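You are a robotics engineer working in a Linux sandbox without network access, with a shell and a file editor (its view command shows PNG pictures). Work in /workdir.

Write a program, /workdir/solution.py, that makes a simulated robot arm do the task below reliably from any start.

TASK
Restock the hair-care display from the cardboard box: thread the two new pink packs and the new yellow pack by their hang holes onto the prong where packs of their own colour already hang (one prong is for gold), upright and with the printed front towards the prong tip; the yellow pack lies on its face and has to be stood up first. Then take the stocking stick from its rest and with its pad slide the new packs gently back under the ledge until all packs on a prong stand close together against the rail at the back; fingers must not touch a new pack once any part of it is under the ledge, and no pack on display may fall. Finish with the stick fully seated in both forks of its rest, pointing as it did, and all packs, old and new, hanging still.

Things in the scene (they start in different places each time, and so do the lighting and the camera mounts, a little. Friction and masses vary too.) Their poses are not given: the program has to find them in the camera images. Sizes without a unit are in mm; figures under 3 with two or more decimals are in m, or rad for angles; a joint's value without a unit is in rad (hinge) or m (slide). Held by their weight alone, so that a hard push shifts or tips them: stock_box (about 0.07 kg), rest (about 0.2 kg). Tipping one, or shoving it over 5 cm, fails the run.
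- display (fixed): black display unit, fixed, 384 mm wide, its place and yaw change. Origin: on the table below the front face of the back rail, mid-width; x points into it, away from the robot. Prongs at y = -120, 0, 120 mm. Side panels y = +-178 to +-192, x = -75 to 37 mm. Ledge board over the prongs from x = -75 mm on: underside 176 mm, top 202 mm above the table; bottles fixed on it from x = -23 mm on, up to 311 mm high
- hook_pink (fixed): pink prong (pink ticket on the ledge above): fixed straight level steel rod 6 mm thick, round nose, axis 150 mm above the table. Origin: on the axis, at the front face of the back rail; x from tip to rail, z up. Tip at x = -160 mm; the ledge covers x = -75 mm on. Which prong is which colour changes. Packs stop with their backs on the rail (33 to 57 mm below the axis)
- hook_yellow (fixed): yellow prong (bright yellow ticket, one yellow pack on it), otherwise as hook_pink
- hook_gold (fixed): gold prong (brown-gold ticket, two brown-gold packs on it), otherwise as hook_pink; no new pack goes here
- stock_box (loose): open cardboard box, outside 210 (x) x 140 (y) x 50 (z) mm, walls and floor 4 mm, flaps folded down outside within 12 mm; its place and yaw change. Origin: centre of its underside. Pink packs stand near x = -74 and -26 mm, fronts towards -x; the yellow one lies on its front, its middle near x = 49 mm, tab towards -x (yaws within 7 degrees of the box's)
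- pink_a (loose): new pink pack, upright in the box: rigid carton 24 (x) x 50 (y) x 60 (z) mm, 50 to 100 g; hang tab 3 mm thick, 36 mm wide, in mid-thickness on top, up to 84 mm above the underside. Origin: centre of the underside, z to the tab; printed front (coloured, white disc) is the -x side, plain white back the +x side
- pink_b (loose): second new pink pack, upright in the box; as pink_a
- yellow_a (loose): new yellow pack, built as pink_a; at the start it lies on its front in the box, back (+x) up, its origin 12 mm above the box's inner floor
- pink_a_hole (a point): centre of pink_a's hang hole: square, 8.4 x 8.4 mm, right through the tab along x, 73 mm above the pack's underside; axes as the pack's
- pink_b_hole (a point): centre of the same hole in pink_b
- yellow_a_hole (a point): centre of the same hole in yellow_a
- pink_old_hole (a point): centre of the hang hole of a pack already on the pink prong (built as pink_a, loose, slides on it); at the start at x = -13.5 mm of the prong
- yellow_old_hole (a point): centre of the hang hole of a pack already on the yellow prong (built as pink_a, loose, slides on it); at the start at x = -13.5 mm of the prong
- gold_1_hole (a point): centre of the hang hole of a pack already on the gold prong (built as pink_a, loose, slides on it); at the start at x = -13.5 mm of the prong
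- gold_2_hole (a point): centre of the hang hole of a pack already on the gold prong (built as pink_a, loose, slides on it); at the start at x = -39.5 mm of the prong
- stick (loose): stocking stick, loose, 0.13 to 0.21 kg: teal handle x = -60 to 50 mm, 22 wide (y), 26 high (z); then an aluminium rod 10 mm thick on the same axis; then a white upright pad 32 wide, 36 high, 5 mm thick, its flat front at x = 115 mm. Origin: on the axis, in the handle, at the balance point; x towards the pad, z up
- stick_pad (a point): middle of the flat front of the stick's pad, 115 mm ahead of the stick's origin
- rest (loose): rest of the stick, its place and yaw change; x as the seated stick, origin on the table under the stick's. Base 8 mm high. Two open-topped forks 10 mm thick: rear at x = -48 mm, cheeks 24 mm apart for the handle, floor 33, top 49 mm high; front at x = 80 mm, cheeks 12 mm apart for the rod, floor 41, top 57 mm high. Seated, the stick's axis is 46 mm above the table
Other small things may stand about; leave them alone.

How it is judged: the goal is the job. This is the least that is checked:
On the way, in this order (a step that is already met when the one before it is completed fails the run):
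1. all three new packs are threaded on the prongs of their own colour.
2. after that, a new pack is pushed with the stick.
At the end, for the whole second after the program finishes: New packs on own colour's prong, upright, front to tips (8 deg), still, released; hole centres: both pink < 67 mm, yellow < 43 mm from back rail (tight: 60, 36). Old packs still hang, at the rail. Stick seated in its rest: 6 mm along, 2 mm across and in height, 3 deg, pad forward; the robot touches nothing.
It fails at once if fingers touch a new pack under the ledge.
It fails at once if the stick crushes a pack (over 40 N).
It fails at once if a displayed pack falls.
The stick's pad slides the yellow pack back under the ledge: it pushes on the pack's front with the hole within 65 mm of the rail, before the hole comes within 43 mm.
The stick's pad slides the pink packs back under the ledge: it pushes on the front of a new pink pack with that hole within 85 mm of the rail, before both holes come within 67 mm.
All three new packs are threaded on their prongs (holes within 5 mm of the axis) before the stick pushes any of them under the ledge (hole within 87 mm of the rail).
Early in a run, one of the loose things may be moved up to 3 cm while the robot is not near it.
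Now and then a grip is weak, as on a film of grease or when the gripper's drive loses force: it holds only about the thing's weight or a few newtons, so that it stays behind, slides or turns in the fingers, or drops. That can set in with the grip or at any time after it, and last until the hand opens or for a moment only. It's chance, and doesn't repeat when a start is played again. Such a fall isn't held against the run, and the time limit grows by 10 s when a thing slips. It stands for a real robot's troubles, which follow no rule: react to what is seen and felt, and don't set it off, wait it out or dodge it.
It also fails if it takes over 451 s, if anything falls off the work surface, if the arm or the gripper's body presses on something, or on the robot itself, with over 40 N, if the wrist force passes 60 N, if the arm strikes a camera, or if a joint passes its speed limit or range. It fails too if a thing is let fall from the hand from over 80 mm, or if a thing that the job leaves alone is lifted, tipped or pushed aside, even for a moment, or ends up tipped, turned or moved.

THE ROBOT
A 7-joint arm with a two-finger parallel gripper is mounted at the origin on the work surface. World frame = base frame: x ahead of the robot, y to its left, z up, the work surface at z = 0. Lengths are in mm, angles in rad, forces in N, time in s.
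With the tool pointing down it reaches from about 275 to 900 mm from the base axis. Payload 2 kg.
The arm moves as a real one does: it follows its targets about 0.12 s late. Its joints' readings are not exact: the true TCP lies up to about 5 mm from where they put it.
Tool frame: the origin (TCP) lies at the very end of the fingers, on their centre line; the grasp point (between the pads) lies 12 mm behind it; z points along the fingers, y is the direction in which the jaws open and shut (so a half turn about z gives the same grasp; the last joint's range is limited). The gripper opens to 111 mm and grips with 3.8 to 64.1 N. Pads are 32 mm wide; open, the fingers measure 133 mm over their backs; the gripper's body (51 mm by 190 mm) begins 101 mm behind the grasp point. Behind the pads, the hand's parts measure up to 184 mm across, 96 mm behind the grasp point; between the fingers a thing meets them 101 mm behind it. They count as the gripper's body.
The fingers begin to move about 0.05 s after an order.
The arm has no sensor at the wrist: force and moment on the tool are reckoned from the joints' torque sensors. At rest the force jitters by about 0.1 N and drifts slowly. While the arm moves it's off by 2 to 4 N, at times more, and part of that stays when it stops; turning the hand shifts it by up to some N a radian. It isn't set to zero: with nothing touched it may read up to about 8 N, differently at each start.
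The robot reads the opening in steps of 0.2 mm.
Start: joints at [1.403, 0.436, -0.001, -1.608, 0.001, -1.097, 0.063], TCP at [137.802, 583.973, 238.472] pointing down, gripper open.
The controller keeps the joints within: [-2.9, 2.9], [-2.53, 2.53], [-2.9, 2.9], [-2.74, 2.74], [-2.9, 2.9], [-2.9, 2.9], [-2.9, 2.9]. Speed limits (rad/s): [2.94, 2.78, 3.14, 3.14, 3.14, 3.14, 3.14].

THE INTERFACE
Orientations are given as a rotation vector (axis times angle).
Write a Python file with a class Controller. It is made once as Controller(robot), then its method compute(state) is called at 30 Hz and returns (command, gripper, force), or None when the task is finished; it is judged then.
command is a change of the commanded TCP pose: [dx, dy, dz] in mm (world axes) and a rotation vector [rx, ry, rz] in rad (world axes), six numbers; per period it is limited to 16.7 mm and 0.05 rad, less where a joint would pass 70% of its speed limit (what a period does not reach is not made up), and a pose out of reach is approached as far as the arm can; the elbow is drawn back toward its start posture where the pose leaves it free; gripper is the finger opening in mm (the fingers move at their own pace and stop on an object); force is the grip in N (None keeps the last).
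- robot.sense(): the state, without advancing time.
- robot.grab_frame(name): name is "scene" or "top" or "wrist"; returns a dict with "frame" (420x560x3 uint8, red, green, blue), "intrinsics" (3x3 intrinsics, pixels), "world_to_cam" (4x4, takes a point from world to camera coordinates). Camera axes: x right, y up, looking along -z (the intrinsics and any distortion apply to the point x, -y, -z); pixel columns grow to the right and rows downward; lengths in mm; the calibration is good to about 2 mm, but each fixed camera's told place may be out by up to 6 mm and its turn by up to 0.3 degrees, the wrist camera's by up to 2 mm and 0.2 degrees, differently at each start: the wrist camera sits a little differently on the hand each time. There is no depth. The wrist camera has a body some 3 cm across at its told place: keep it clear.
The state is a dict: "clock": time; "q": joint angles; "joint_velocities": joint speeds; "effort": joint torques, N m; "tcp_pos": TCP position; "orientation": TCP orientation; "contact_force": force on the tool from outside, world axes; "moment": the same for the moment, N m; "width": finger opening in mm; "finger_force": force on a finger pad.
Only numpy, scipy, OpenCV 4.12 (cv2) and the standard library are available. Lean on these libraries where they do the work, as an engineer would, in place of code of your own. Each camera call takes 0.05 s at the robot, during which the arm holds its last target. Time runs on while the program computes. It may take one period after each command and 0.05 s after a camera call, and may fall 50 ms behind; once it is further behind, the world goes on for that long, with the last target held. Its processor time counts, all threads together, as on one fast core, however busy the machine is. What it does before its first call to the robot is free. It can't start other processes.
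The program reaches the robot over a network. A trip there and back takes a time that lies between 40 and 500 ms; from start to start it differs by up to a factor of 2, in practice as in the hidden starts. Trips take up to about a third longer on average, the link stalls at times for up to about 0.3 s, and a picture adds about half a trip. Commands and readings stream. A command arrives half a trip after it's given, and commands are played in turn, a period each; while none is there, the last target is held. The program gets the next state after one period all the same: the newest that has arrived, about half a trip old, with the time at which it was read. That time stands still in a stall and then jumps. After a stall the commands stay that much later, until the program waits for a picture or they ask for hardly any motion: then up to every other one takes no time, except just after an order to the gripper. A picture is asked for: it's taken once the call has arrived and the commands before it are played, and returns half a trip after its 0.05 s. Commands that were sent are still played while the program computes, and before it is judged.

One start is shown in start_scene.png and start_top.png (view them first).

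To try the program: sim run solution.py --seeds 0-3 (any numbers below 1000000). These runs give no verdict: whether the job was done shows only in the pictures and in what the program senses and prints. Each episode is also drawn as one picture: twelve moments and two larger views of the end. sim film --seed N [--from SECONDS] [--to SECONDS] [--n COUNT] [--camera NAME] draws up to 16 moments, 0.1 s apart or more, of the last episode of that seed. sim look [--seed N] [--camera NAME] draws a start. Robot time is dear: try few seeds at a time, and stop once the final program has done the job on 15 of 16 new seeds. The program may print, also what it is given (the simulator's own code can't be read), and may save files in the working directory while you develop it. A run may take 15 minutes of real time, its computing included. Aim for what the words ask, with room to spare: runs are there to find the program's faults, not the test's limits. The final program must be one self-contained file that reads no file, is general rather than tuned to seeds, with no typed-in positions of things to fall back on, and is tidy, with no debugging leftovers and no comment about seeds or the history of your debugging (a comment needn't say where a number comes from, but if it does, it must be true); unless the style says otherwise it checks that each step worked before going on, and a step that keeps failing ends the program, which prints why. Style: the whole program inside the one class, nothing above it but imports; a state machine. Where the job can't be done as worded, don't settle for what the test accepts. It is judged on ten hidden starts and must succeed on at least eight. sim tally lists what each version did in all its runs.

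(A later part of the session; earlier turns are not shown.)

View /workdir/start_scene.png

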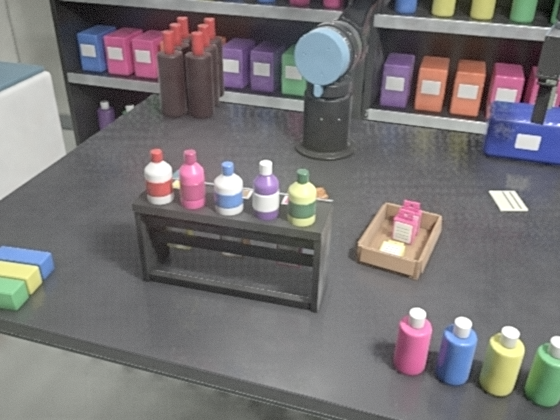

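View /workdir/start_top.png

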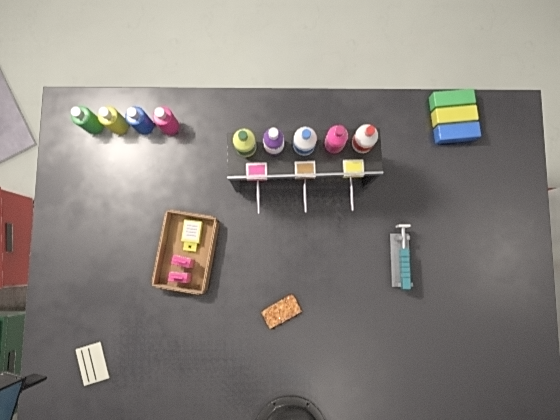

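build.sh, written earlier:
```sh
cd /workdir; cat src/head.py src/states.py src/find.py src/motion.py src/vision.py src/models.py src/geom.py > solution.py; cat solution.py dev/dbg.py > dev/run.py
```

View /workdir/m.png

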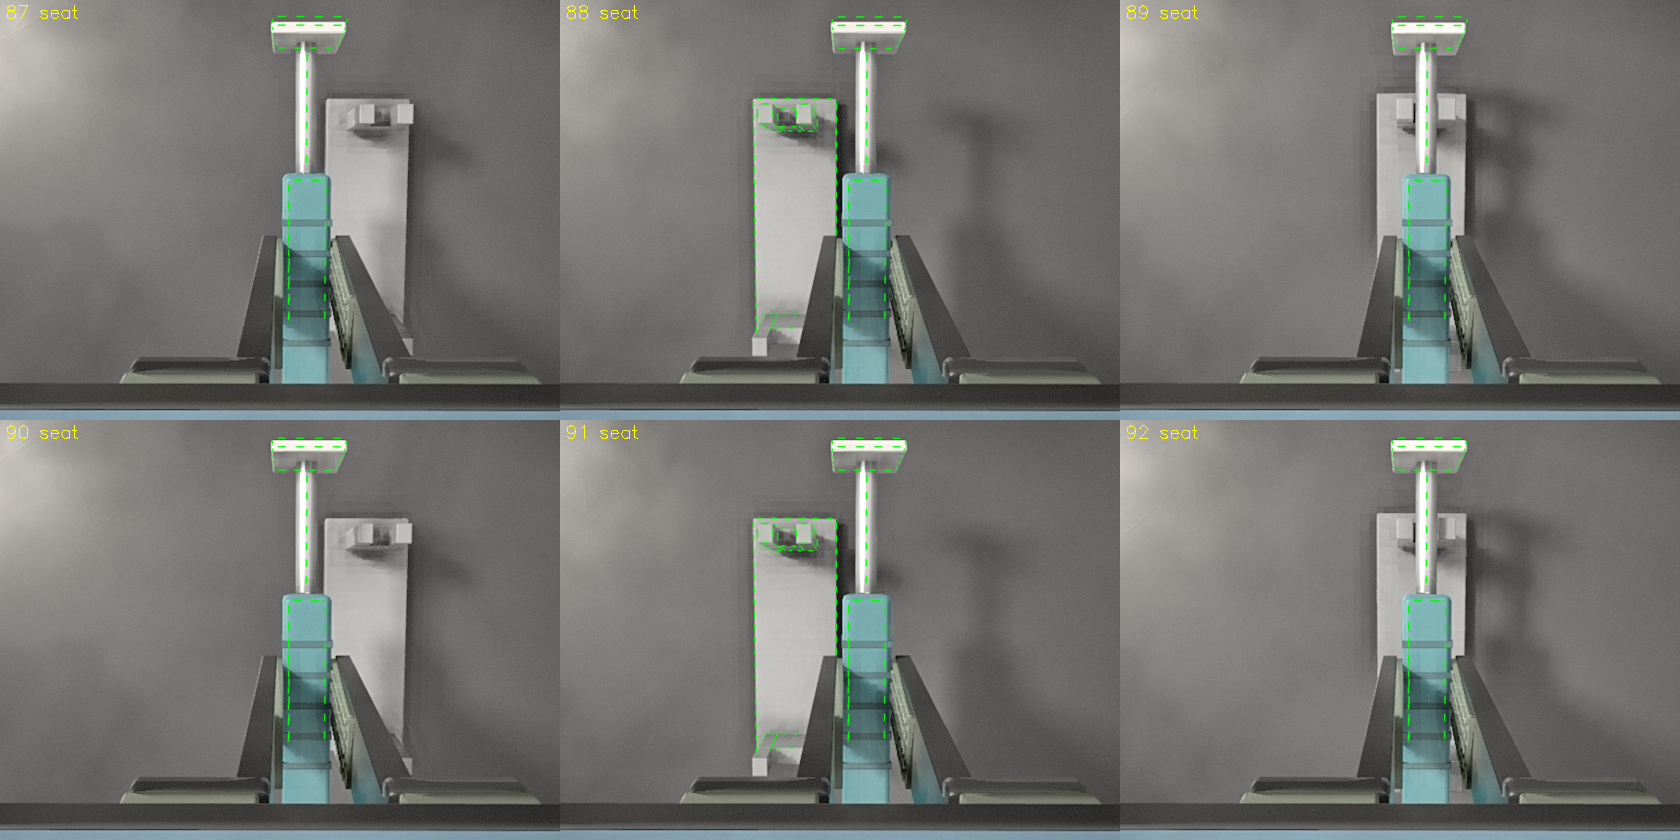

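```bash
cd /workdir; grep -n "stick" log/03354.txt | sed -n 1,14p | cut -c1-150; cat > dev/t16.py <<'EOF'
from show import *
L,c,V=opened('03354')
out=[]
for i in [73,74,75,81,82,83,87,89,90,92]:
    if L['pics'][i]['held'] is None: continue
    v=c._from_hand(V[i]);P0=L['pics'][i]['held']['pose'];R=[]
    for dz in (-4,0,4,8,12):
        for dp in (-3,0,3):
            g=c._shifted(P0,(0,0,dz))@c._pose(pitch=dp)
            P,s=c._fit(c.stick_model,g,[v],(6,1,8,.3,4,.5),'teal',(8,5,3,2,2));R.append((s,P))
    R.sort(key=lambda r:-r[0]);print(i,p6(P0),*['\n   %.2f %s'%(s,p6(P)) for s,P in R[:3]])
    if i in(74,81,83,90): out.append(draw(c,v,[(c.stick_model,R[0][1])],3)[0:700,700:1150])
cv2.imwrite('m.png',np.hstack(out))
EOF
python3 dev/t16.py
```

```text
119:236.5 == find_stick [ 0.07  0.48 -0.03 -1.74  0.02 -0.93  0.1 ]
122:241.1 == grasp_stick [-0.53  0.46 -0.05 -1.81  0.03 -0.86 -0.81]
124:243.5   fit 71 _take stick [ 437.62 -274.33   46.27   11.74    0.01   -0.07] sup 0.88
125:245.7   fit 72 _take stick [ 437.66 -274.32   45.89   11.7    -0.02    0.02] sup 0.86
126:246.9   fit 73 _take stick [ -3.39  -0.25 -10.05  -0.06  -9.98 179.93] sup 0.93
132:260.5 !!!! ('the stick fell out of the fingers', 'dropped')
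134:260.6 == find_stick [-0.1   0.32 -0.12 -2.23  0.15 -0.43 -0.27]
137:264.3 == grasp_stick [-0.21  0.49 -0.03 -1.79  0.02 -0.87 -0.46]
139:267.1   fit 79 _take stick [ 524.06 -110.59   17.14   -4.44   -1.83    0.02] sup 1.00
140:269.5   fit 80 _take stick [ 523.45 -110.48   18.3    -4.45   -1.73    0.03] sup 0.85
141:270.8   fit 81 _take stick [  -4.43   -0.46   -8.      0.04  -10.08 -179.94] sup 0.72
159:318.9 !!!! ('the stick came down on a fork', None)
73 [  -3.25   -0.53  -10.07    0.02   -9.99 -179.92] 
   0.94 [ -3.48  -0.28  -9.04  -0.04  -9.54 180.  ] 
   0.91 [  -3.45   -0.3    -9.35   -0.03   -9.68 -180.  ] 
   0.91 [  -3.45   -0.3    -9.31   -0.03   -9.66 -180.  ]
74 [ -3.39  -0.25 -10.05  -0.06  -9.98 179.93] 
   0.89 [ -3.45  -0.14  -9.86  -0.11  -9.84 179.89] 
   0.89 [ -3.44  -0.1  -10.09  -0.13  -9.92 179.9 ] 
   0.87 [ -3.46  -0.2   -9.44  -0.07  -9.69 179.88]
75 [ -3.39  -0.25 -10.05  -0.06  -9.98 179.93] 
   0.98 [ -3.48  -0.32  -9.31  -0.02  -9.64 179.87] 
   0.98 [ -3.49  -0.31  -9.13  -0.02  -9.58 179.87] 
   0.96 [ -3.46  -0.32  -9.29  -0.02  -9.66 179.87]
81 [  -4.08   -0.34   -8.01    0.02  -10.05 -179.98] 
   0.91 [  -5.54   -0.26   -4.19   -0.06  -10.16 -179.95] 
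   0.91 [  -5.32   -0.28   -4.71   -0.02  -11.05 -179.94] 
   0.89 [  -5.44   -0.26   -3.99   -0.04  -10.33 -179.95]
82 [  -4.43   -0.46   -8.      0.04  -10.08 -179.94] 
   0.91 [  -6.81   -0.25    0.21   -0.07   -9.91 -179.94] 
   0.91 [  -5.82   -0.37   -3.11    0.01  -11.4  -179.92] 
   0.91 [  -5.81   -0.34   -3.21   -0.    -11.44 -179.92]
83 [  -4.43   -0.46   -8.      0.04  -10.08 -179.94] 
   0.91 [  -6.56   -0.33    1.62   -0.01  -10.15 -179.98] 
   0.91 [  -5.7    -0.45   -2.23    0.04  -11.48 -179.95] 
   0.89 [  -6.77   -0.36    1.02   -0.02   -9.86 -179.97]
87 [  -4.43   -0.46   -8.      0.04  -10.08 -179.94] 
   0.98 [  -6.75   -0.32    1.18   -0.04   -9.9  -179.98] 
   0.98 [  -6.7    -0.32    1.17   -0.04  -10.01 -179.98] 
   0.98 [  -6.73   -0.31    1.23   -0.04   -9.95 -179.98]
89 [  -4.43   -0.46   -8.      0.04  -10.08 -179.94] 
   0.91 [  -6.76   -0.31    1.39   -0.01  -10.65 -179.99] 
   0.91 [  -6.78   -0.3     1.52    0.    -10.58 -179.99] 
   0.91 [ -6.81  -0.32   1.27   0.01 -10.59 179.99]
90 [  -4.43   -0.46   -8.      0.04  -10.08 -179.94] 
   0.96 [  -6.45   -0.28   -2.04   -0.06  -10.06 -179.95] 
   0.96 [  -6.46   -0.27   -1.99   -0.07  -10.02 -179.95] 
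   0.96 [  -6.44   -0.27   -2.07   -0.06  -10.11 -179.95]
92 [  -4.43   -0.46   -8.      0.04  -10.08 -179.94] 
   0.89 [  -6.45   -0.28   -1.83   -0.05  -10.03 -179.95] 
   0.89 [  -6.43   -0.28   -1.9    -0.05  -10.1  -179.94] 
   0.89 [  -6.41   -0.28   -1.94   -0.05  -10.15 -179.94]
```

```bash
cd /workdir; cat > /tmp/e6.py <<'EOF'
import sys; sys.path.insert(0,'dev'); from ed import *
between('src/motion.py','    def _plan_reposition(','    def _plan_drag(','''    def _overhead(self, place):
        """Tool pose, pointing down, above a place."""
        return self._down(*place[:2, 3], 150, np.degrees(np.arctan2(place[1, 3], place[0, 3])))

    def _plan_transfer(self, model, pose, options, places, obstacles):
        """The first of these grasps that gets a thing to one of these places.

        Returns the grasp, its width, the approach pose and the place; or None.
        """
        for grasp, width, outside, joints in itertools.islice(self._grasps(model, pose, options, obstacles), 6):
            load = np.concatenate([self._hand(width), np.linalg.inv(grasp) @ model["bulk"]])
            free = (place for place in places if self._can_put(place, grasp, width, obstacles))
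            for place in itertools.islice(free, 12):
                above = self._shifted(place @ grasp, (0, 0, 60))
                way = self._route(outside, above, load, obstacles)
                if way:
                    after = self._follow([*way, place @ grasp, above, self._overhead(place)], outside, joints)
                    if after is not None and after[5] < 0:      # and the wrist has not flipped over
                        return grasp, width, outside, place
        return None

    def _plan_reposition(self, pose, upright, obstacles):
        """A transfer that stands a pack up, or one that lays it where it can be stood up."""
        options = [(30, self._grasp_at(0, 0, 62, 0, 0), 50)] * upright      # by the shoulders, above the box's wall
        for (yaw, width), tilt, sign, shift in itertools.product(
                ((0, 50), (180, 50), (90, 24), (270, 24)),
                (0, 25, 40, 50, 58) if upright else (60, 75, 90, 110, 130), (1, -1), (0, 6, 12)):
            x, y = -sign * shift * self._pose(yaw=yaw)[:2, 0]
            grasp = self._grasp_at(x, y, 40 if upright else 32, yaw, sign * tilt)
            lean = np.degrees(np.arccos(np.clip(-(pose @ grasp)[2, 2], -1, 1)))
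            options.append((shift + (upright * tilt ** 2 + 1.4 * lean ** 2) / 50 + (width < 50) * 10, grasp, width))
        return self._plan_transfer(self.pack_model, pose, options, self._places(pose, upright, obstacles), obstacles)

    def _plan_roll(self, pose, upright, obstacles):
        """For a stick on its side: a transfer that rolls it upright, held by a corner of its pad,
        or one that lays it, held by the handle, where there is room for that."""
        if upright:
            options = [(0, self._pose(112.5, roll=roll) @ self._down(0, 0, 8, yaw), 5)
                       for roll in (45, 135, 225, 315) for yaw in (90, -90)]
            attitudes = [self._pose(z=18, pitch=-1.7, roll=roll) for roll in (0, 180)]
        else:
            roll = 90 * np.sign(pose[2, 1])
            options = [(abs(tilt - 10) + abs(x), self._pose(roll=-roll) @ self._grasp_at(x, 0, 7, 0, tilt), 26)
                       for tilt in (10, 25, 40) for x in (0, -20, 25, -40)]
            attitudes = [self._pose(z=16, pitch=-1.7, roll=roll)]
        places = [self.display @ self._pose(x, y, 0, turn) @ attitude @ self._pose(-112.5)
                  for turn in (0, 25, -25) for x in (-275, -300) for y in (-60, 60, 0, -110, 110)
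                  for attitude in attitudes]
        places = [place for place in places if self._gap(place @ self.stick_model["bulk"], obstacles[1:]) > 20]
        return self._plan_transfer(self.stick_model, pose, options, places, obstacles)

''')
between('src/states.py','    def _put(','    def _state_set_down(','''    def _put(self, place, margin):
        """Lower the held thing on to a place from a margin above it, let go and rise."""
        model, colour, width = self.held["model"], self.held["colour"], self.held["width"]
        tool = place @ np.linalg.inv(self.held["pose"])
        yield from self._move(self._shifted(tool, (0, 0, margin)), 130)
        yield from self._settle()
        room = self._lowest(tool @ self._hand(width)) - self._floor(place[:3, 3])
        yield from self._feel(np.array([0, 0, -margin - np.clip(room - 7, -margin / 2, 4)]), margin / 2, 3)
        self.held = None
        yield from self._jaws(width + self.SPARE)
        yield from self._move(self._shifted(self.command, (0, 0, 75)), 130)
        self.leads[colour].insert(0, self._apply(place, model["middle"]))
        if model is self.pack_model:
            self.loose[colour].insert(0, place)
        else:
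            self.stick = place
        yield from self._travel(self._overhead(place))
        return self._finder()

    def _state_reposition(self):
        """Put the held thing down the way it was planned, to grasp it anew."""
        yield from self._travel(self._shifted(self.drop_off @ np.linalg.inv(self.held["pose"]), (0, 0, 60)))
        if self.to_hang:
            self._check_pack((yield from self._look()), 4)
        return (yield from self._put(self.drop_off, 6))

''')
sub('src/states.py',('''                yield from self._put(place, 12)
                return "find_pack"
''','''                return (yield from self._put(place, 12))
'''),('return "find_pack" if self.to_hang else "find_stick"','return self._finder()'),('return "find_stick" if colour == "teal" else "find_pack"','return self._finder()'),
('    def _state_dropped(self):','''    def _finder(self):
        """The state that looks for the thing whose turn it is."""
        return "find_pack" if self.to_hang else "find_stick"

    def _state_dropped(self):'''),
('yield from self._jaws(width - 8, force)','yield from self._jaws(max(width - 8, 0), force)'),
('''        pose, self.stick = self.stick, None
        obstacles = self._obstacles()
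        options''','''        if abs(self.stick[2, 1]) > 0.7:
            return "roll_stick"
        pose, self.stick = self.stick, None
        obstacles = self._obstacles()
        pose = pose @ self._pose(roll=180 * (pose[2, 2] < 0))      # upside down it looks and works the same
        options'''),
('    def _check_stick(self, view):','''    def _state_roll_stick(self):
        """On its side the stick does not fit its rest."""
        pose, self.stick = self.stick, None
        obstacles = self._obstacles()
        plan = self._plan_roll(pose, True, obstacles) or self._plan_roll(pose, False, obstacles)
        if plan is None:
            raise self.Trouble("the stick lies on its side where it cannot be grasped", "find_stick")
        grasp, width, outside, self.drop_off = plan
        yield from self._take(self.stick_model, "teal", pose, grasp, width, outside, self.FIRM_GRIP, "find_stick")
        return "reposition"

    def _check_stick(self, view):'''),
('self.STICK_GRIP * (1 if balanced else 2)','self.STICK_GRIP * (1 if balanced else 2)'),
('''        yield from self._feel((tool_for(0, 3) - self.command)[:3, 3], 12, 5)
        height = (self._measured() - tool_for(0, 0))[2, 3]
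        if height > 6:
''','''        blocked = yield from self._feel((tool_for(0, 3) - self.command)[:3, 3], 12, 5)
        height = (self._measured() - tool_for(0, 0))[2, 3]
        if blocked and height > 10:
'''),
('        yield from self._feel(np.array([0, 0, 0.6 - max(height, 1)]), 1.5, 3)\n','        if not blocked:\n            yield from self._feel(np.array([0, 0, -3.0]), 1.5, 3)\n'),
('''            yaw = self._yaw(self.stick if self.rest is None else self.rest)
''','''            yaw = self._yaw(self.stick if self.rest is None else self.rest)
'''))
sub('src/states.py',('''        pose = pose @ self._pose(roll=180 * (pose[2, 2] < 0))      # upside down it looks and works the same
''',''))
sub('src/head.py',("    STICK_GRIP = 11\n","    STICK_GRIP = 11\n    FIRM_GRIP = 55\n"))
sub('src/geom.py',('''    @staticmethod
    def _gap(''','''    @staticmethod
    def _lowest(blocks):
        return (blocks[:, 2, 3] - np.abs(blocks[:, 2, :3]).sum(1)).min()

    @staticmethod
    def _gap('''))
sub('src/motion.py',('''        floor = min(self._corners(pose @ block)[:, 2].min() for block in model["bulk"])
        height = min(self._corners(tool @ block)[:, 2].min() for block in hand) - floor
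''','''        height = self._lowest(tool @ hand) - self._lowest(pose @ model["bulk"])
'''))
sub('src/find.py',('''        corners = np.vstack([self._corners(block) for block in model["bulk"]])
''',''),('floor - self._apply(pose, corners)[:, 2].min())','floor - self._lowest(pose @ model["bulk"]))'),
('''        for _, guess in self._slide(model, guesses, views, colour, 30, 0.4, axes=(0, 2))[:8]:
''','''        guesses = [guess for _, guess in self._slide(model, guesses, views, colour, 30, 0.4, axes=(0, 2))[:8]]
        for guess in guesses + [self._shifted(before, (0, 0, depth)) for depth in (-4, 4, 8, 12)]:
'''))
EOF
python3 /tmp/e6.py; sh build.sh
cat > dev/t17.py <<'EOF'
from show import *
import collections
rng=np.random.default_rng(int(sys.argv[1]));res=collections.Counter();T=[]
mount=pickle.load(open('log/62134.pkl','rb'))['mount']
for trial in range(int(sys.argv[2])):
    c=Controller(None);c.mount=mount
    c.display=c._pose(rng.uniform(720,750),rng.uniform(-30,35),0,rng.uniform(-5,5));c.box=c._pose(rng.uniform(490,525),rng.uniform(285,340),0,rng.uniform(-12,12))
    c.rest=c._pose(rng.uniform(435,490),rng.uniform(-315,-265),0,rng.uniform(-12,12));c.stick_zone=c.rest@c._blocks((-72,127,-36,36,-46,26))
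    y=rng.uniform(-150,150);c.clutter=c._blocks((275,385,y-55,y+55,0,40));c.start_joints=np.array([1.403,.436,0,-1.608,0,-1.097,.063])
    c.to_hang=[];c.near_prong={'pink':c.display};c.prong_of={'pink':rng.choice([-120,0,120])};c.hung['pink']=[c._hanging('pink',-111),c._hanging('pink',-135)]
    while 1:
        P=c.display@c._pose(rng.uniform(-310,-190),rng.uniform(-200,150),13,rng.uniform(-20,20),-1.7,90)
        if c._gap(P@c.stick_model['bulk'],c._obstacles())>0: break
    seq='';P0=P
    while abs(P[2,1])>.7 and len(seq)<4:
        look=c._down(*P[:2,3],215,c._yaw(c.rest))
        q=c._follow([c._down(480,150,220,10),look],c._down(137.8,584,238.5,76.7),c.start_joints);c.state={'q':q};c.command=look
        t=time.time();ob=c._obstacles();plan=c._plan_roll(P,True,ob) or c._plan_roll(P,False,ob);T.append(time.time()-t)
        if plan is None: seq+='F';break
        P=plan[3];seq+='m' if plan[1]>10 else 'r'
    res[seq]+=1
    if seq[-1]!='r': print(seq,p6(np.linalg.inv(c.display)@P0),p6(np.linalg.inv(c.display)@P),y)
print(res,np.percentile(T,[50,90,100]))
EOF
for i in 1 2 3; do OMP_NUM_THREADS=1 timeout 400 python3 dev/t17.py $i 20 > /tmp/o$i.txt 2>&1 & done; wait; cat /tmp/o[1-3].txt; python3 - <<'EOF'
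import sys;sys.path.insert(0,'dev')
from show import *
for t in '52729 59124 99979 53741 62134 03354 73371'.split():
    L,c,V=opened(t);top=c._without_display(V[1]);print(t,[np.round(p[:2]) for p in c._blobs(top,'warm',10,120)])
EOF
```

```text
F [-242.55  -64.28   13.     11.67   -1.7    90.  ] [-242.55  -64.28   13.     11.67   -1.7    90.  ] -111.71379405117912
Counter({'mr': 15, 'r': 4, 'F': 1}) [0.09 0.22 0.53]
F [-203.02 -114.81   13.     -1.27   -1.7    90.  ] [-203.02 -114.81   13.     -1.27   -1.7    90.  ] -64.96126058929036
Counter({'mr': 13, 'r': 6, 'F': 1}) [0.09 0.22 0.57]
F [-247.99  -49.28   13.      3.47   -1.7    90.  ] [-247.99  -49.28   13.      3.47   -1.7    90.  ] -115.89839402357897
F [-194.28   18.29   13.      4.28   -1.7    90.  ] [-194.28   18.29   13.      4.28   -1.7    90.  ] 105.27033737749545
Counter({'mr': 18, 'F': 2}) [0.09 0.43 0.59]
52729 [array([495., 344.]), array([514., 788.]), array([ 895., -468.]), array([322.,  37.]), array([866., 539.]), array([864., 378.])]
59124 [array([488., 290.]), array([529., 770.]), array([ 897., -480.]), array([326.,  29.]), array([871., 528.]), array([871., 368.])]
99979 [array([513., 304.]), array([530., 766.]), array([ 901., -483.]), array([324.,  24.]), array([863., 524.]), array([865., 367.])]
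53741 [array([499., 290.]), array([520., 785.]), array([325.,  25.]), array([ 903., -482.]), array([869., 526.]), array([868., 369.])]
62134 [array([510., 313.]), array([535., 770.]), array([330.,  30.]), array([ 904., -480.]), array([878., 533.]), array([877., 371.])]
03354 [array([517., 319.]), array([530., 773.]), array([332.,  29.]), array([ 910., -482.]), array([879., 532.]), array([878., 370.])]
73371 [array([516., 287.]), array([529., 792.]), array([ 903., -486.]), array([326.,  24.]), array([870., 527.]), array([869., 365.])]
```

```bash
cd /workdir; python3 - <<'EOF'
import sys; sys.path.insert(0,'dev'); from ed import *
sub('src/states.py',('''        grasp = grasp @ self._pose(y=-self.jaw_centre)
        yield from self._move(self._shifted(close @ grasp, way_out * 0.6), 150)
        yield from self._move(close @ grasp, 110)
''','''        tool = close @ grasp @ self._pose(y=-self.jaw_centre)
        yield from self._move(self._shifted(tool, way_out * 0.6), 150)
        yield from self._move(tool, 110)
'''),('np.clip(self._apply(self.held["pose"], model["middle"])[1], -3, 3)','np.clip((self.held["pose"] @ grasp)[1, 3], -3, 3)'))
EOF
sh build.sh; cat > dev/f2.py <<'EOF'
_D=Controller
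class Controller(_D):
    phase=0
    def _state_find_pack(s):
        s.to_hang=[];s.to_push=[];s.hung={}
        yield np.zeros(6)
        return 'find_stick'
    def _state_seat(s):
        if s.phase==0:
            s.phase=1
            s.drop_off=s.display@s._pose(-275,-90,18,0,-1.7)@s._pose(-112.5)
            return 'reposition'
        return (yield from _D._state_seat(s))
    def _state_grasp_stick(s):
        if s.phase==1:
            s.phase=2
            pose,s.stick=s.stick,None
            options=[(0,s._pose(112.5,roll=roll)@s._down(0,0,8,yaw),5) for roll in (45,135,225,315) for yaw in (90,-90)]
            places=[s.display@s._pose(-215 if s.near else -275,y,16,0,-1.7,r)@s._pose(-112.5) for y in (-90,-110,-70) for r in (90,-90)]
            g,w,o,s.drop_off=s._plan_transfer(s.stick_model,pose,options,places,s._obstacles())
            yield from s._take(s.stick_model,'teal',pose,g,w,o,s.FIRM_GRIP,'find_stick')
            return 'reposition'
        return (yield from _D._state_grasp_stick(s))
    near=False
    def _state_inspect(s):
        yield np.zeros(6)
        return 'done'
EOF
cat dev/run.py dev/f2.py > dev/runf.py; sim run dev/runf.py --seeds 3; cut -c1-170 log/73371.txt
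```

```text
seed 3: ran (172.1 s, 4.1 s of it while the program computed)
  peaks (forces smoothed over 0.04 s; joint_speed as a share of its limit): {'wrist_N': 15.62, 'joint_speed': 0.49}
  printed:
    34 s, find_stick: the stick is not where it was expected
    170 s: the display is restocked and the stick is in its rest.
    log 73371
seed 3 drawn, picture: /workdir/pics/film_22_3.png
1 run
0.0 == survey [ 1.4   0.44 -0.   -1.61  0.   -1.1   0.06]
1.0   fit 1 _track_box box [519.69 283.11   0.1   -5.95   0.    -0.  ] sup 0.14
1.0 == measure_display [ 1.4   0.44 -0.   -1.61  0.   -1.1   0.06]
12.2   fit 3 _state_measure_display display [725.17 -17.59  -0.04   1.26   0.07   0.04] sup 0.88
12.2 == find_pack [-0.05  0.46 -0.06 -1.66  0.03 -1.02 -0.12]
12.2 == find_stick [-0.05  0.46 -0.06 -1.66  0.03 -1.02 -0.12]
16.9   best 5 teal 0.84 [ 456.78 -286.46   46.68    6.18    0.12   -0.  ] cpu 0.26
16.9   fit 5 _track_rest rest [ 456.72 -286.09    0.84    6.12    0.08    0.17] sup 0.89
16.9 == grasp_stick [-0.55  0.49 -0.05 -1.77  0.03 -0.88 -0.76]
16.9   plan [  5.08  -0.    -9.82   0.   -10.   180.  ] 22 tool [ 461.81 -285.92   36.85    6.18   -9.88  180.  ] None
19.3   fit 6 _take stick [ 456.74 -286.86   47.7     6.13    0.14    0.01] sup 0.86
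21.7   fit 7 _take stick [ 456.66 -286.76   48.15    6.15    0.29    0.13] sup 0.78
23.0   fit 8 _take stick [  -3.22   -0.62  -10.97   -0.2   -10.18 -179.87] sup 0.89
25.2   hand 9 [  -3.25   -0.49  -11.2    -0.28  -10.12 -179.81] sup0 0.96 1 slip 0.2 ff 11.0
25.2 == seat [-0.55  0.44 -0.01 -1.98  0.2  -0.59 -0.82]
25.2 == reposition [-0.55  0.44 -0.01 -1.98  0.2  -0.59 -0.82]
31.6   feel [ 0.  0. -3.] False went 3.0 peak 1.2 absmax [0.71 0.78 1.16]
34.1 == find_stick [-0.14  0.25 -0.14 -2.4   0.19 -0.36 -0.36]
34.1 !!!! ('the stick is not where it was expected', 'search')
34.1 == search [-0.14  0.25 -0.14 -2.4   0.19 -0.36 -0.36]
43.0 == find_stick [ 1.3   0.41  0.14 -1.64 -0.06 -1.09  0.12]
54.4   best 12 teal 0.58 [ 340.8  -115.33   36.76    0.24   -0.05    0.05] cpu 0.48
54.4   best 12 teal 0.87 [ 339.76 -115.     17.01    1.11   -1.38    0.27] cpu 0.34
54.4 == grasp_stick [-0.16  0.24 -0.23 -2.19  0.08 -0.72 -0.55]
54.4   plan [ 112.5    -5.66    5.66   90.    -45.   -180.  ] 5 tool [ 452.18 -118.5    25.35   92.51  -45.25  178.04] [ 339.81 -116.07   13.05    1.26   -1.63  -89.96]
62.0   fit 13 _take stick [ 340.03 -117.11   16.98    1.09   -1.46    0.23] sup 0.98
64.4   fit 14 _take stick [ 339.87 -117.07   16.58    1.13   -1.56    0.16] sup 0.92
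65.9   fit 15 _take stick [   0.12 -113.06    8.37   89.82    0.24  134.96] sup 0.93
68.0 == reposition [-0.82  0.69  0.26 -1.82  0.52 -1.18 -2.51]
82.8   feel [ 0.    0.   -9.52] True went 7.8 peak 17.1 absmax [ 1.29  4.11 17.14]
90.1 == find_stick [ 0.16  0.28 -0.44 -2.18  0.18 -0.72 -0.1 ]
97.2   best 18 teal 0.54 [ 333.53 -115.34   37.9  -176.13   -0.01    0.04] cpu 0.35
97.2   best 18 teal 0.91 [ 341.94 -114.73   14.7     1.15   -1.46   90.24] cpu 0.35
97.2 == grasp_stick [-0.18  0.27 -0.19 -2.23  0.08 -0.65 -0.54]
97.2 == roll_stick [-0.18  0.27 -0.19 -2.23  0.08 -0.65 -0.54]
97.2   plan [112.5    5.66  -5.66 -90.    45.     0.  ] 5 tool [ 454.12 -106.84   23.25   89.7    44.74  177.94] [ 339.15  -86.08   15.07    1.26   -1.63 -179.96]
105.8   fit 19 _take stick [ 339.18 -115.6    13.3     1.11   -1.48   90.26] sup 1.00
109.8   fit 20 _take stick [ 339.43 -117.26   11.9     1.19   -1.47   90.18] sup 0.93
113.2   fit 21 _take stick [  -0.12 -113.32   10.15   89.92   -0.08  -45.11] sup 0.95
115.5 == reposition [ 0.76  0.79 -0.53 -2.14 -0.67 -0.64 -0.64]
129.1   feel [  0.   0. -10.] True went 4.6 peak 13.6 absmax [ 1.25  3.28 13.56]
136.4 == find_stick [ 0.19  0.23 -0.36 -2.23  0.13 -0.69 -0.04]
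141.3   best 24 teal 0.62 [338.66 -83.93  29.9    0.62   0.08   0.07] cpu 0.40
141.3   best 24 teal 0.84 [339.36 -83.98  17.64   1.21  -1.33   0.24] cpu 0.33
141.3 == grasp_stick [-0.09  0.25 -0.21 -2.25  0.08 -0.65 -0.46]
141.3   plan [  5.08  -0.    -9.82   0.   -10.   180.  ] 22 tool [ 344.67  -83.83    7.94    1.16  -11.33 -179.76] [ 339.15  -86.08   15.07    1.26   -1.63 -179.96]
144.1   fit 25 _take stick [339.11 -84.53  18.17   1.21  -1.29   0.2 ] sup 0.94
148.0   fit 26 _take stick [339.44 -84.27  17.15   1.03  -1.13   0.41] sup 0.76
149.6   fit 27 _take stick [  -3.39   -0.55   -9.51   -0.24  -10.13 -179.82] sup 0.96
152.4   hand 28 [  -3.46   -0.61   -9.36   -0.26   -9.95 -179.79] sup0 0.81 1 slip 0.2 ff 11.0
152.4 == seat [-0.11  0.25 -0.09 -2.46  0.28 -0.24 -0.47]
154.8   hand 29 [  -3.45   -0.56   -9.55   -0.22  -10.06 -179.86] sup0 0.94 1 slip 0.1 ff 11.0
156.7   hand 30 [  -3.43   -0.58   -9.51   -0.23  -10.09 -179.81] sup0 0.89 1 slip 0.0 ff 11.0
156.7   fit 30 _track_rest rest [ 456.57 -285.68    0.67    6.09    0.06    0.21] sup 0.78
159.3   hand 31 [  -3.51   -0.52   -9.66   -0.25  -10.01 -179.83] sup0 0.89 1 slip 0.2 ff 11.0
161.8   feel [ -0.     0.04 -16.98] False went 17.0 peak 2.4 absmax [1.51 0.83 2.39]
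164.1   feel [ 0.  0. -3.] True went 1.1 peak 9.8 absmax [1.55 1.63 9.81]
165.7 == check_seat [-0.57  0.51  0.01 -2.01  0.22 -0.49 -0.85]
169.7   best 33 teal 0.83 [ 456.84 -285.17   46.6     5.96    0.15    0.05] cpu 0.28
169.7   fit 33 _track_rest rest [ 456.48 -284.99    0.77    6.11    0.07    0.24] sup 0.88
169.7 == inspect [-0.52  0.47 -0.06 -1.77  0.03 -0.9  -0.69]
```

```bash
cd /workdir; cat > dev/t18.py <<'EOF'
from show import *
for t in '52729 59124 99979 53741 62134 03354'.split():
    L,c,V=opened(t)
    for j,fn,nm,P,s,h in L['fits']:
        if fn=='_track_rest' and L['pics'][j]['name']=='find_stick':
            views=[V[j-1],V[j]];scr=P@c._pose(z=46)@c.stick_model['bulk'];t0=time.time()
            R=[c._fit(c.rest_model,P@c._pose(x,y),views,(3,3,2,.3,.3,2),None,(7,4,3,2),scr) for x,y in [(0,0),(3,3),(4,0),(6,0),(8,0),(12,0),(20,0),(-6,0),(-10,0),(-20,0),(0,4),(0,8),(0,20)]]
            print(t,' '.join('%.2f/%.0f'%(s,c._difference(p,P)[0]) for p,s in R),'%.3f'%((time.time()-t0)/13));break
EOF
python3 dev/t18.py
```

```text
52729 0.92/0 0.92/0 0.92/0 0.69/7 0.67/11 0.67/11 0.57/20 0.66/8 0.63/10 0.51/19 0.92/0 0.41/6 0.19/19 0.026
59124 0.89/0 0.90/0 0.90/0 0.68/6 0.69/10 0.63/12 0.62/18 0.67/8 0.66/10 0.55/19 0.90/0 0.40/8 0.27/19 0.025
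99979 0.96/0 0.96/0 0.96/0 0.68/5 0.69/7 0.70/11 0.63/20 0.69/7 0.63/10 0.51/19 0.96/0 0.35/8 0.25/18 0.025
53741 0.86/0 0.87/0 0.86/0 0.64/7 0.59/10 0.59/10 0.56/20 0.67/10 0.69/10 0.51/20 0.87/0 0.48/6 0.23/19 0.027
62134 0.87/0 0.87/0 0.87/0 0.73/11 0.72/11 0.73/11 0.62/20 0.68/9 0.69/9 0.48/19 0.87/0 0.41/8 0.30/18 0.025
03354 0.89/0 0.89/0 0.89/0 0.73/10 0.75/10 0.72/10 0.60/20 0.72/9 0.72/9 0.53/20 0.89/0 0.36/8 0.19/20 0.024
```

```bash
cd /workdir; cat > /tmp/e7.py <<'EOF'
import sys; sys.path.insert(0,'dev'); from ed import *
between('src/find.py','    def _track_rest(','    def _hung_blocks(','''    def _track_rest(self, views, screens, guess, reach):
        """Find the rest within a reach of a guess, which is kept if its edges are not seen."""
        best, self.rest = 0.35, guess
        for x, y in sorted(itertools.product(range(-reach, reach + 1, 6), repeat=2), key=np.linalg.norm):
            pose, support = self._fit(self.rest_model, guess @ self._pose(x, y), views, (3, 3, 2, 0.3, 0.3, 2),
                                      None, (7, 4, 3, 2), screens)
            if support > best:
                best, self.rest = support + 0.04, pose
            if support > 0.8:
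                break

''')
sub('src/states.py',('''                guess = pose @ self._pose(z=-self.SEAT_HEIGHT) if self.rest is None else self.rest
                if np.linalg.norm(guess[:2, 3] - pose[:2, 3]) < 60:
                    self._track_rest(self.views, pose @ self.stick_model["bulk"], guess)
''','''                guess = self._pose(*pose[:2, 3], 0, self._yaw(pose)) if self.rest is None else self.rest
                if np.linalg.norm(guess[:2, 3] - pose[:2, 3]) < 60:
                    self._track_rest(self.views, pose @ self.stick_model["bulk"], guess, 30)
'''),('self._track_rest(views, (), self.rest)','self._track_rest(views, (), self.rest, 0)'),
('''        pose = self._pose(*self._lift(top, [(280, 210)], 0)[0])
''','''        height, width = lines.shape
        pose = self._pose(*self._lift(top, [(width / 2, height / 2)], 0)[0])
'''))
sub('src/motion.py',('itertools.product((0, 25, 40), (0, 60))','itertools.product((0, 25, 40, -20), (0, 60))'))
between('src/head.py','        survey -> find_pack','    The top camera only','''        survey -> measure_display
        for each pack:  find_pack -> grasp_pack -> carry -> thread -> release
                        (a lying pack first goes grasp_pack -> reposition -> find_pack)
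        then:           find_stick -> grasp_stick -> push, twice -> seat -> check_seat -> inspect

    A step that finds it has not worked raises Trouble, naming where to go on: set_down and let_go
    give up a bad grip, dropped and search look for what fell, and drag and roll_stick deal with
    things that lie awkwardly. A step that keeps failing ends the program.

''')
EOF
python3 /tmp/e7.py; sh build.sh; awk 'length>120{print FILENAME":"FNR": "length}' src/[hsfmvg]*.py; python3 -m pyflakes solution.py 2>&1 | head; grep -n "prior" src/*.py | head -20
```

```text
src/find.py:38: 123
src/find.py:89: 125
src/motion.py:205: 131
src/motion.py:360: 121
src/vision.py:185:    def _fit(self, model, start, views, leeway, colour=None, radii=(3, 2, 2), screens=(), prior=None):
src/vision.py:188:        leeway: how far it is expected from the prior, mm along and degrees about the views' axes.
src/vision.py:190:        prior = start if prior is None else prior
src/vision.py:193:        pivot = self._apply(prior, model["middle"])
src/vision.py:199:            return motion @ prior
src/vision.py:210:                       Rotation.from_matrix(start[:3, :3] @ prior[:3, :3].T).as_rotvec()] / leeway
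```

```bash
cd /workdir; cat > /tmp/e8.py <<'EOF'
import sys; sys.path.insert(0,'dev'); from ed import *
sub('src/vision.py',(", screens=(), prior=None):",", screens=()):"),("expected from the prior,","expected from the start,"),
("        prior = start if prior is None else prior\n",""),("self._apply(prior, model","self._apply(start, model"),("return motion @ prior","return motion @ start"))
between('src/vision.py','        change = np.r_[self._apply(start','        for radius in radii','        change = np.zeros(7)\n')
sub('src/find.py',('''            pose, support = self._fit(model, pose, views, (10, 10, 3 + tilt / 2, tilt, tilt, 15), colour, (10, 7, 5, 3, 2))
''','''            pose, support = self._fit(model, pose, views, (10, 10, 3 + tilt / 2, tilt, tilt, 15),
                                      colour, (10, 7, 5, 3, 2))
'''),('''        return self._recognise(self.stick_model, views, "teal", seeds[0], [
            ([(0, 0)], self.SEAT_HEIGHT - 18, 0.3), ([(-1.7, 0), (-1.7, 90)], 0, 0.5), (askew, 15, 8), (askew, 40, 8)], 0.55)
''','''        stages = [([(0, 0)], self.SEAT_HEIGHT - 18, 0.3), ([(self.LYING_PITCH, 0), (self.LYING_PITCH, 90)], 0, 0.5),
                  (askew, 15, 8), (askew, 40, 8)]
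        return self._recognise(self.stick_model, views, "teal", seeds[0], stages, 0.55)
'''))
sub('src/motion.py',('''            if (self._clearance(*poses, load, obstacles) > 10
                    and not any(self._hidden(point[None] + (0, 0, 22), eye, ledge)[0] for eye in eyes) and self._way_to(poses[0])):
''','''            hidden = any(self._hidden(point[None] + (0, 0, 22), eye, ledge)[0] for eye in eyes)
            if not hidden and self._clearance(*poses, load, obstacles) > 10 and self._way_to(poses[0]):
'''),('''                options.append((100 * askew + tilt / 5 + abs(side) - 15 * len(parts), np.linalg.inv(pose) @ tool, width))
''','''                cost = 100 * askew + tilt / 5 + abs(side) - 15 * len(parts)
                options.append((cost, np.linalg.inv(pose) @ tool, width))
'''),('pitch=-1.7','pitch=self.LYING_PITCH'))
sub('src/head.py',("    PAD = (115, 0, 0)\n","    PAD = (115, 0, 0)\n    LYING_PITCH = -1.7          # of the stick on the table, propped up by its pad\n"))
EOF
python3 /tmp/e8.py; sh build.sh; awk 'length>120{print FILENAME":"FNR": "length}' solution.py; sed -n 1,125p solution.py; sed -n 255,345p solution.py
```

```text
import collections
import itertools

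import cv2
import numpy as np
from scipy.optimize import least_squares
from scipy.spatial.transform import Rotation


class Controller:
    """Restocks the display: hangs three packs on their prongs and pushes them home with the stick.

    A state machine. Each state is a generator that yields one motion command per period and
    returns the name of the next state:

        survey -> measure_display
        for each pack:  find_pack -> grasp_pack -> carry -> thread -> release
                        (a lying pack first goes grasp_pack -> reposition -> find_pack)
        then:           find_stick -> grasp_stick -> push, twice -> seat -> check_seat -> inspect

    A step that finds it has not worked raises Trouble, naming where to go on: set_down and let_go
    give up a bad grip, dropped and search look for what fell, and drag and roll_stick deal with
    things that lie awkwardly. A step that keeps failing ends the program.

    The top camera only says where to look. Everything that needs precision is measured with the
    wrist camera close to where it is needed, so that the errors of the arm's joints cancel.
    Lengths are in mm, angles in degrees (joints in rad), forces in N.
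    """

    RATE = 30
    MAX_RETRIES = 4
    MAX_VISITS = 12
    LAST_REPEAT = 345           # s; later there is no time to fetch the stick once more

    # The display and the packs.
    PRONGS = (-120, 0, 120)
    TIP = -160
    LEDGE = -75
    PRONG_HEIGHT = 150
    HOLE = (0, 0, 73)
    PACK_THICKNESS = 24
    HANG_AT = -135              # x of the hole when a pack is let go: on the prong, well before the ledge
    SEAT_HEIGHT = 46
    PAD = (115, 0, 0)
    LYING_PITCH = -1.7          # of the stick on the table, propped up by its pad
    PUSH_HEIGHT = 120
    # Colours: middle hue, spread of hue, and the saturation from which they count.
    COLOURS = {"pink": (326, 24, 0.14), "yellow": (59, 18, 0.14), "teal": (183, 13, 0.09),
               "warm": (20, 80, 0.14)}

    PACK_GRIP = 10          # light grips: a thing that is blocked gives way before the force is harmful
    STICK_GRIP = 11
    FIRM_GRIP = 55
    WIDE_OPEN = 111
    SPARE = 16              # how much wider than a thing the fingers open around it

    # The arm, identified from its joint and TCP readings: joint axes, the link after each joint,
    # and how strongly its controller draws each joint back to the start posture per period.
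    AXES = np.array([(0, 0, 1), (0, 1, 0), (0, 0, 1), (0, -1, 0), (0, 0, 1), (0, -1, 0), (0, 0, 1)], float)
    LINKS = np.array([(0, 90, 307.6), (0, 0, 528.2), (0, -78, 0), (0, 0, 422.2), (0, -50, 0),
                      (0, 0, 355.3), (0, 0, 0)])
    POSTURE_PULL = np.array([0, 0.01, 0.04, 0.03, 0.033, 0.025, 0])
    JOINT_RANGE = np.array([2.75, 2.3, 2.75, 2.66, 2.75, 2.3, 2.8])     # short of the real limits
    JOINT_STEP = 0.055

    class Trouble(Exception):
        """A step did not work; carries the reason and the state to go on with."""

    def __init__(self, robot):
        self.robot = robot
        self._build_models()
        self.program = self._run()
        self.opening, self.force = self.WIDE_OPEN, self.PACK_GRIP
        self.state = None
        self.history = collections.deque(maxlen=8)
        self.command = self.home = self.start_joints = self.mount = None
        self.looks = 0              # pictures over which the commanded pose has been averaged
        self.jaw_centre = 0.0       # y in the tool frame at which the camera sees a held thing

        self.display = self.box = self.rest = self.stick = None     # poses
        self.clutter = np.zeros((0, 4, 4))
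        self.stick_zone = None      # block around stick and rest until they have been seen from close by
        self.prong_of = {}          # colour -> y of its prong in the display
        self.near_prong = {}        # colour -> the display's pose as measured at that prong
        self.to_hang = ["pink", "pink", "yellow"]
        self.to_push = ["pink", "yellow"]
        self.loose = {"pink": [], "yellow": []}
        self.hung = {"pink": [], "yellow": []}
        self.leads = {}             # colour -> places worth a look
        self.target = None          # pose of the pack to be grasped
        self.views = []             # the pictures it was found in
        self.held = None            # model, colour, width and pose in the tool frame of the thing held
        self.lost_at = None         # where the hand was when it last held it
        self.drop_off = None        # where a pack that must be regrasped is to be put

    def compute(self, state):
        self.state = state
        self.history.append(state)
        if self.held and self._holding():
            self.lost_at = np.array(state["tcp_pos"]) * (1, 1, 0) + (0, 0, 30)
        step = next(self.program, None)
        return None if step is None else (list(step), self.opening, self.force)

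    def _run(self):
        visits, retries = collections.Counter(), collections.Counter()
        name = "survey"
        while name != "done":
            attempt = name, len(self.to_hang)
            visits[attempt] += 1
            if visits[attempt] > self.MAX_VISITS:
                print(f"Giving up: step '{name}' keeps coming round without progress.")
                return
            try:
                name = yield from getattr(self, "_state_" + name)()
            except self.Trouble as trouble:
                reason, fallback = trouble.args
                retries[attempt] += 1
                print(f"{self.state['clock']:.0f} s, {name}: {reason}")
                if retries[attempt] > self.MAX_RETRIES or fallback == "stop":
                    print(f"Giving up at step '{name}': {reason}.")
                    return
                name = fallback or name
        print(f"{self.state['clock']:.0f} s: the display is restocked and the stick is in its rest.")

    # ------------------------------------------------------------------ states: looking around
        yield from self._move(tool, 110)
        views = [view, (yield from self._look())]
        views += [other for other in self.views if self._difference(other["tool"], view["tool"])[1] < 15]
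        close, _ = self._fit(model, close, views, (3, 3, 3, 0.25, 0.25, 2), None, (4, 3, 2))
        yield from self._jaws(max(width - 8, 0), force)
        self.held = {"model": model, "colour": colour, "width": width,
                     "pose": np.linalg.inv(views[1]["tool"]) @ close}
        if self._holding():
            view = self._from_hand((yield from self._look()))
            self.held["pose"], _ = self._fit(model, self.held["pose"], [view], (0.4, 2, 0.2, 0.5, 0.2, 1.5),
                                             colour, (8, 5, 3, 2))
            self.jaw_centre = np.clip((self.held["pose"] @ grasp)[1, 3], -3, 3)
            yield from self._move(self._shifted(self.command, way_out), 130)
            view = yield from self._look()
        if not self._holding():
            self.held = None
            yield from self._jaws(width + self.SPARE)
            yield from self._move(outside, 130)
            raise self.Trouble("the fingers did not keep hold of it", retry)
        return view

    def _state_grasp_pack(self):
        """Take a pack to thread it, else to stand it up, else to lay it where it can be stood up."""
        colour, plan = self.to_hang[0], None
        others = self.loose[colour]
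        for _ in range(1 + len(others)):
            in_display = np.linalg.inv(self.display) @ self.target @ self.pack_model["bulk"]
            if self._gap(in_display, self._blocks((self.LEDGE, 37, -192, 192, 0, 176))) < 0:
                raise self.Trouble("a pack fell under the ledge, where the fingers must not touch it", "stop")
            obstacles = self._obstacles()
            plan = (self._plan_threading(self.target, obstacles)
                    or self._plan_reposition(self.target, True, obstacles)
                    or self._plan_reposition(self.target, False, obstacles))
            if plan:
                break
            others.append(self.target)
            self.target = others.pop(0)
        self.leads[colour] = [self._apply(pose, self.pack_model["middle"]) for pose in (self.target, *others)]
        if plan is None:
            return "drag"
        grasp, width, outside, self.drop_off = plan
        view = yield from self._take(self.pack_model, colour, self.target, grasp, width, outside,
                                     self.PACK_GRIP, "find_pack")
        self._check_pack(view, 2 if self.drop_off is None else 5)
        return "carry" if self.drop_off is None else "reposition"

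    def _state_drag(self):
        """There is no room to grasp the pack squarely: pinch it anyhow and slide it into the open."""
        plan = self._plan_drag(self.target, self._obstacles())
        if plan is None:
            raise self.Trouble("the pack lies where it cannot be grasped", "find_pack")
        outside, start, end, width = plan
        self.opening = width + self.SPARE
        yield from self._travel(outside)
        yield from self._move(start, 110)
        yield from self._settle()
        yield from self._jaws(0, self.PACK_GRIP / 2)
        yield from self._move(end, 110)
        yield from self._jaws(width + self.SPARE)
        yield from self._move(self._shifted(end, (0, 0, 75)), 130)
        self.leads[self.to_hang[0]].insert(0, end[:3, 3])
        return "find_pack"

    def _check_pack(self, view, tolerance):
        """Raise unless the pack still sits in the fingers as it did."""
        if not self._holding():
            raise self.Trouble("the pack fell out of the fingers", "dropped")
        pose = self._in_hand(view)
        if self._slip(pose, self.HOLE) > tolerance:
            if pose is None:
                raise self.Trouble("the pack cannot be made out in the fingers", "let_go")
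            self.held["pose"] = pose
            raise self.Trouble("the pack slipped in the fingers", "set_down")

    def _put(self, place, margin):
        """Lower the held thing on to a place from a margin above it, let go and rise."""
        model, colour, width = self.held["model"], self.held["colour"], self.held["width"]
        tool = place @ np.linalg.inv(self.held["pose"])
        yield from self._move(self._shifted(tool, (0, 0, margin)), 130)
        yield from self._settle()
        room = self._lowest(tool @ self._hand(width)) - self._floor(place[:3, 3])
        yield from self._feel(np.array([0, 0, -margin - np.clip(room - 7, -margin / 2, 4)]), margin / 2, 3)
        self.held = None
        yield from self._jaws(width + self.SPARE)
        yield from self._move(self._shifted(self.command, (0, 0, 75)), 130)
        self.leads[colour].insert(0, self._apply(place, model["middle"]))
        if model is self.pack_model:
            self.loose[colour].insert(0, place)
        else:
            self.stick = place
        yield from self._travel(self._overhead(place))
```

```bash
cd /workdir; cat > /tmp/e9.py <<'EOF'
import sys; sys.path.insert(0,'dev'); from ed import *
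sub('src/states.py',('''        yield from self._travel(self._overhead(place))
''','''        for pose in self._way_to(self._overhead(place)) or []:
            yield from self._move(pose)
'''),('''                self.stick, self.leads["teal"] = pose, [pose[:3, 3]]
''','''                self.stick = self.target = pose
                self.leads["teal"] = [pose[:3, 3]]
'''),('''        if abs(self.stick[2, 1]) > 0.7:
            return "roll_stick"
        pose, self.stick = self.stick, None
''','''        pose, self.stick = self.target, None
        if abs(pose[2, 1]) > 0.7:
            return "roll_stick"
'''),('''        pose, self.stick = self.stick, None
        obstacles = self._obstacles()
        plan = self._plan_roll''','''        pose, obstacles = self.target, self._obstacles()
        plan = self._plan_roll'''))
sub('src/head.py',("# pose of the pack to be grasped","# pose of the thing to be grasped"),("# where a pack that must be regrasped","# where a thing that must be regrasped"),
("    FIRM_GRIP = 55\n","    FIRM_GRIP = 55          # for lifting the stick by its pad\n"))
EOF
python3 /tmp/e9.py; sh build.sh
cat > dev/fa.py <<'EOF'
_D=Controller
class Controller(_D):
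    did=False
    def _state_grasp_pack(s):
        if s.to_hang==['yellow'] and not s.did:
            s.did=True
            outside,start,end,width=s._plan_drag(s.target,s._obstacles())
            y=s._apply(np.linalg.inv(s.box)@s.target,(0,0,30))[1]
            start=s.target@s._grasp_at(0,0,82,0,90)@s._pose(z=-5);outside=s._shifted(start,(0,0,75));width=36
            end=s._shifted(start,s.box[:3,1]*(26-y)+(0,0,1))
            s._plan_drag=lambda *a:(outside,start,end,width)
            r=yield from s._state_drag()
            del s._plan_drag
            return r
        return (yield from _D._state_grasp_pack(s))
EOF
cat dev/run.py dev/fa.py > dev/runa.py
(cat dev/run.py; echo "Controller.FAULTS={'*':[('push',0,9.5,12)]}") > dev/runb.py
(cat dev/run.py; echo "Controller.FAULTS={'*':[('thread',2,5.5,12),('push',0,2.0,2,0.2)]}") > dev/runc.py
(cat dev/run.py; echo "Controller.FAULTS={'*':[('carry',3,0.0,12),('reposition',1,6.0,12)]}") > dev/rund.py
sim run dev/runa.py --seeds 8 > /tmp/a.txt 2>&1 & sim run dev/runb.py --seeds 9 > /tmp/b.txt 2>&1 & sim run dev/runc.py --seeds 10 > /tmp/c.txt 2>&1 & sim run dev/rund.py --seeds 11 > /tmp/d.txt 2>&1 & wait; cat /tmp/[abcd].txt
```

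```text
seed 8: ran (247.1 s, 8.23 s of it while the program computed)
  peaks (forces smoothed over 0.04 s; joint_speed as a share of its limit): {'wrist_N': 9.44, 'joint_speed': 0.41}
  printed:
    29 s, grasp_pack: the fingers did not keep hold of it
    60 s: a pink pack hangs 135 mm from the rail
    91 s: a pink pack hangs 136 mm from the rail
    101 s, grasp_pack: no clear way to where the hand must go
    167 s: a yellow pack hangs 135 mm from the rail
    241 s: the front pink pack hangs 60 mm from the rail
    241 s: the front yellow pack hangs 36 mm from the rail
    245 s: the display is restocked and the stick is in its rest.
    log 10638
seed 8 drawn, picture: /workdir/pics/film_23_8.png
1 run
seed 9: ran (237.51 s, 10.7 s of it while the program computed)
  peaks (forces smoothed over 0.04 s; joint_speed as a share of its limit): {'wrist_N': 9.7, 'joint_speed': 0.35}
  printed:
    44 s: a pink pack hangs 135 mm from the rail
    69 s: a pink pack hangs 135 mm from the rail
    136 s: a yellow pack hangs 135 mm from the rail
    fault ['push', 0, 9.5, 12] 157.3
    162 s, push: the stick fell out of the fingers
    231 s: the front pink pack hangs 60 mm from the rail
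    231 s: the front yellow pack hangs 36 mm from the rail
    235 s: the display is restocked and the stick is in its rest.
    log 70372
seed 9 drawn, picture: /workdir/pics/film_26_9.png
1 run
seed 10: ran (391.73 s, 9.24 s of it while the program computed)
  peaks (forces smoothed over 0.04 s; joint_speed as a share of its limit): {'wrist_N': 18.01, 'joint_speed': 0.41}
  printed:
    47 s: a pink pack hangs 135 mm from the rail
    69 s, thread: the pack slipped in the fingers
    fault ['thread', 2, 5.5, 12] 91.0
    93 s, thread: the pack fell out of the fingers
    198 s: a pink pack hangs 136 mm from the rail
    268 s: a yellow pack hangs 135 mm from the rail
    fault ['push', 0, 2.0, 2, 0.2] 283.6
    297 s, push: the stick slipped in the fingers
    385 s: the front pink pack hangs 60 mm from the rail
    385 s: the front yellow pack hangs 36 mm from the rail
    388 s: the display is restocked and the stick is in its rest.
    log 10680
seed 10 drawn, picture: /workdir/pics/film_24_10.png
1 run
seed 11: ran (285.84 s, 10.87 s of it while the program computed)
  peaks (forces smoothed over 0.04 s; joint_speed as a share of its limit): {'wrist_N': 8.32, 'joint_speed': 0.33}
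  printed:
    fault ['carry', 3, 0.0, 12] 25.4
    29 s, carry: the pack fell out of the fingers
    57 s: a pink pack hangs 135 mm from the rail
    94 s, grasp_pack: the pack slipped in the fingers
    146 s: a pink pack hangs 135 mm from the rail
    fault ['reposition', 1, 6.0, 12] 172.4
    174 s, reposition: the pack fell out of the fingers
    204 s: a yellow pack hangs 135 mm from the rail
    280 s: the front pink pack hangs 60 mm from the rail
    280 s: the front yellow pack hangs 36 mm from the rail
    283 s: the display is restocked and the stick is in its rest.
    log 65877
seed 11 drawn, picture: /workdir/pics/film_25_11.png
1 run
```

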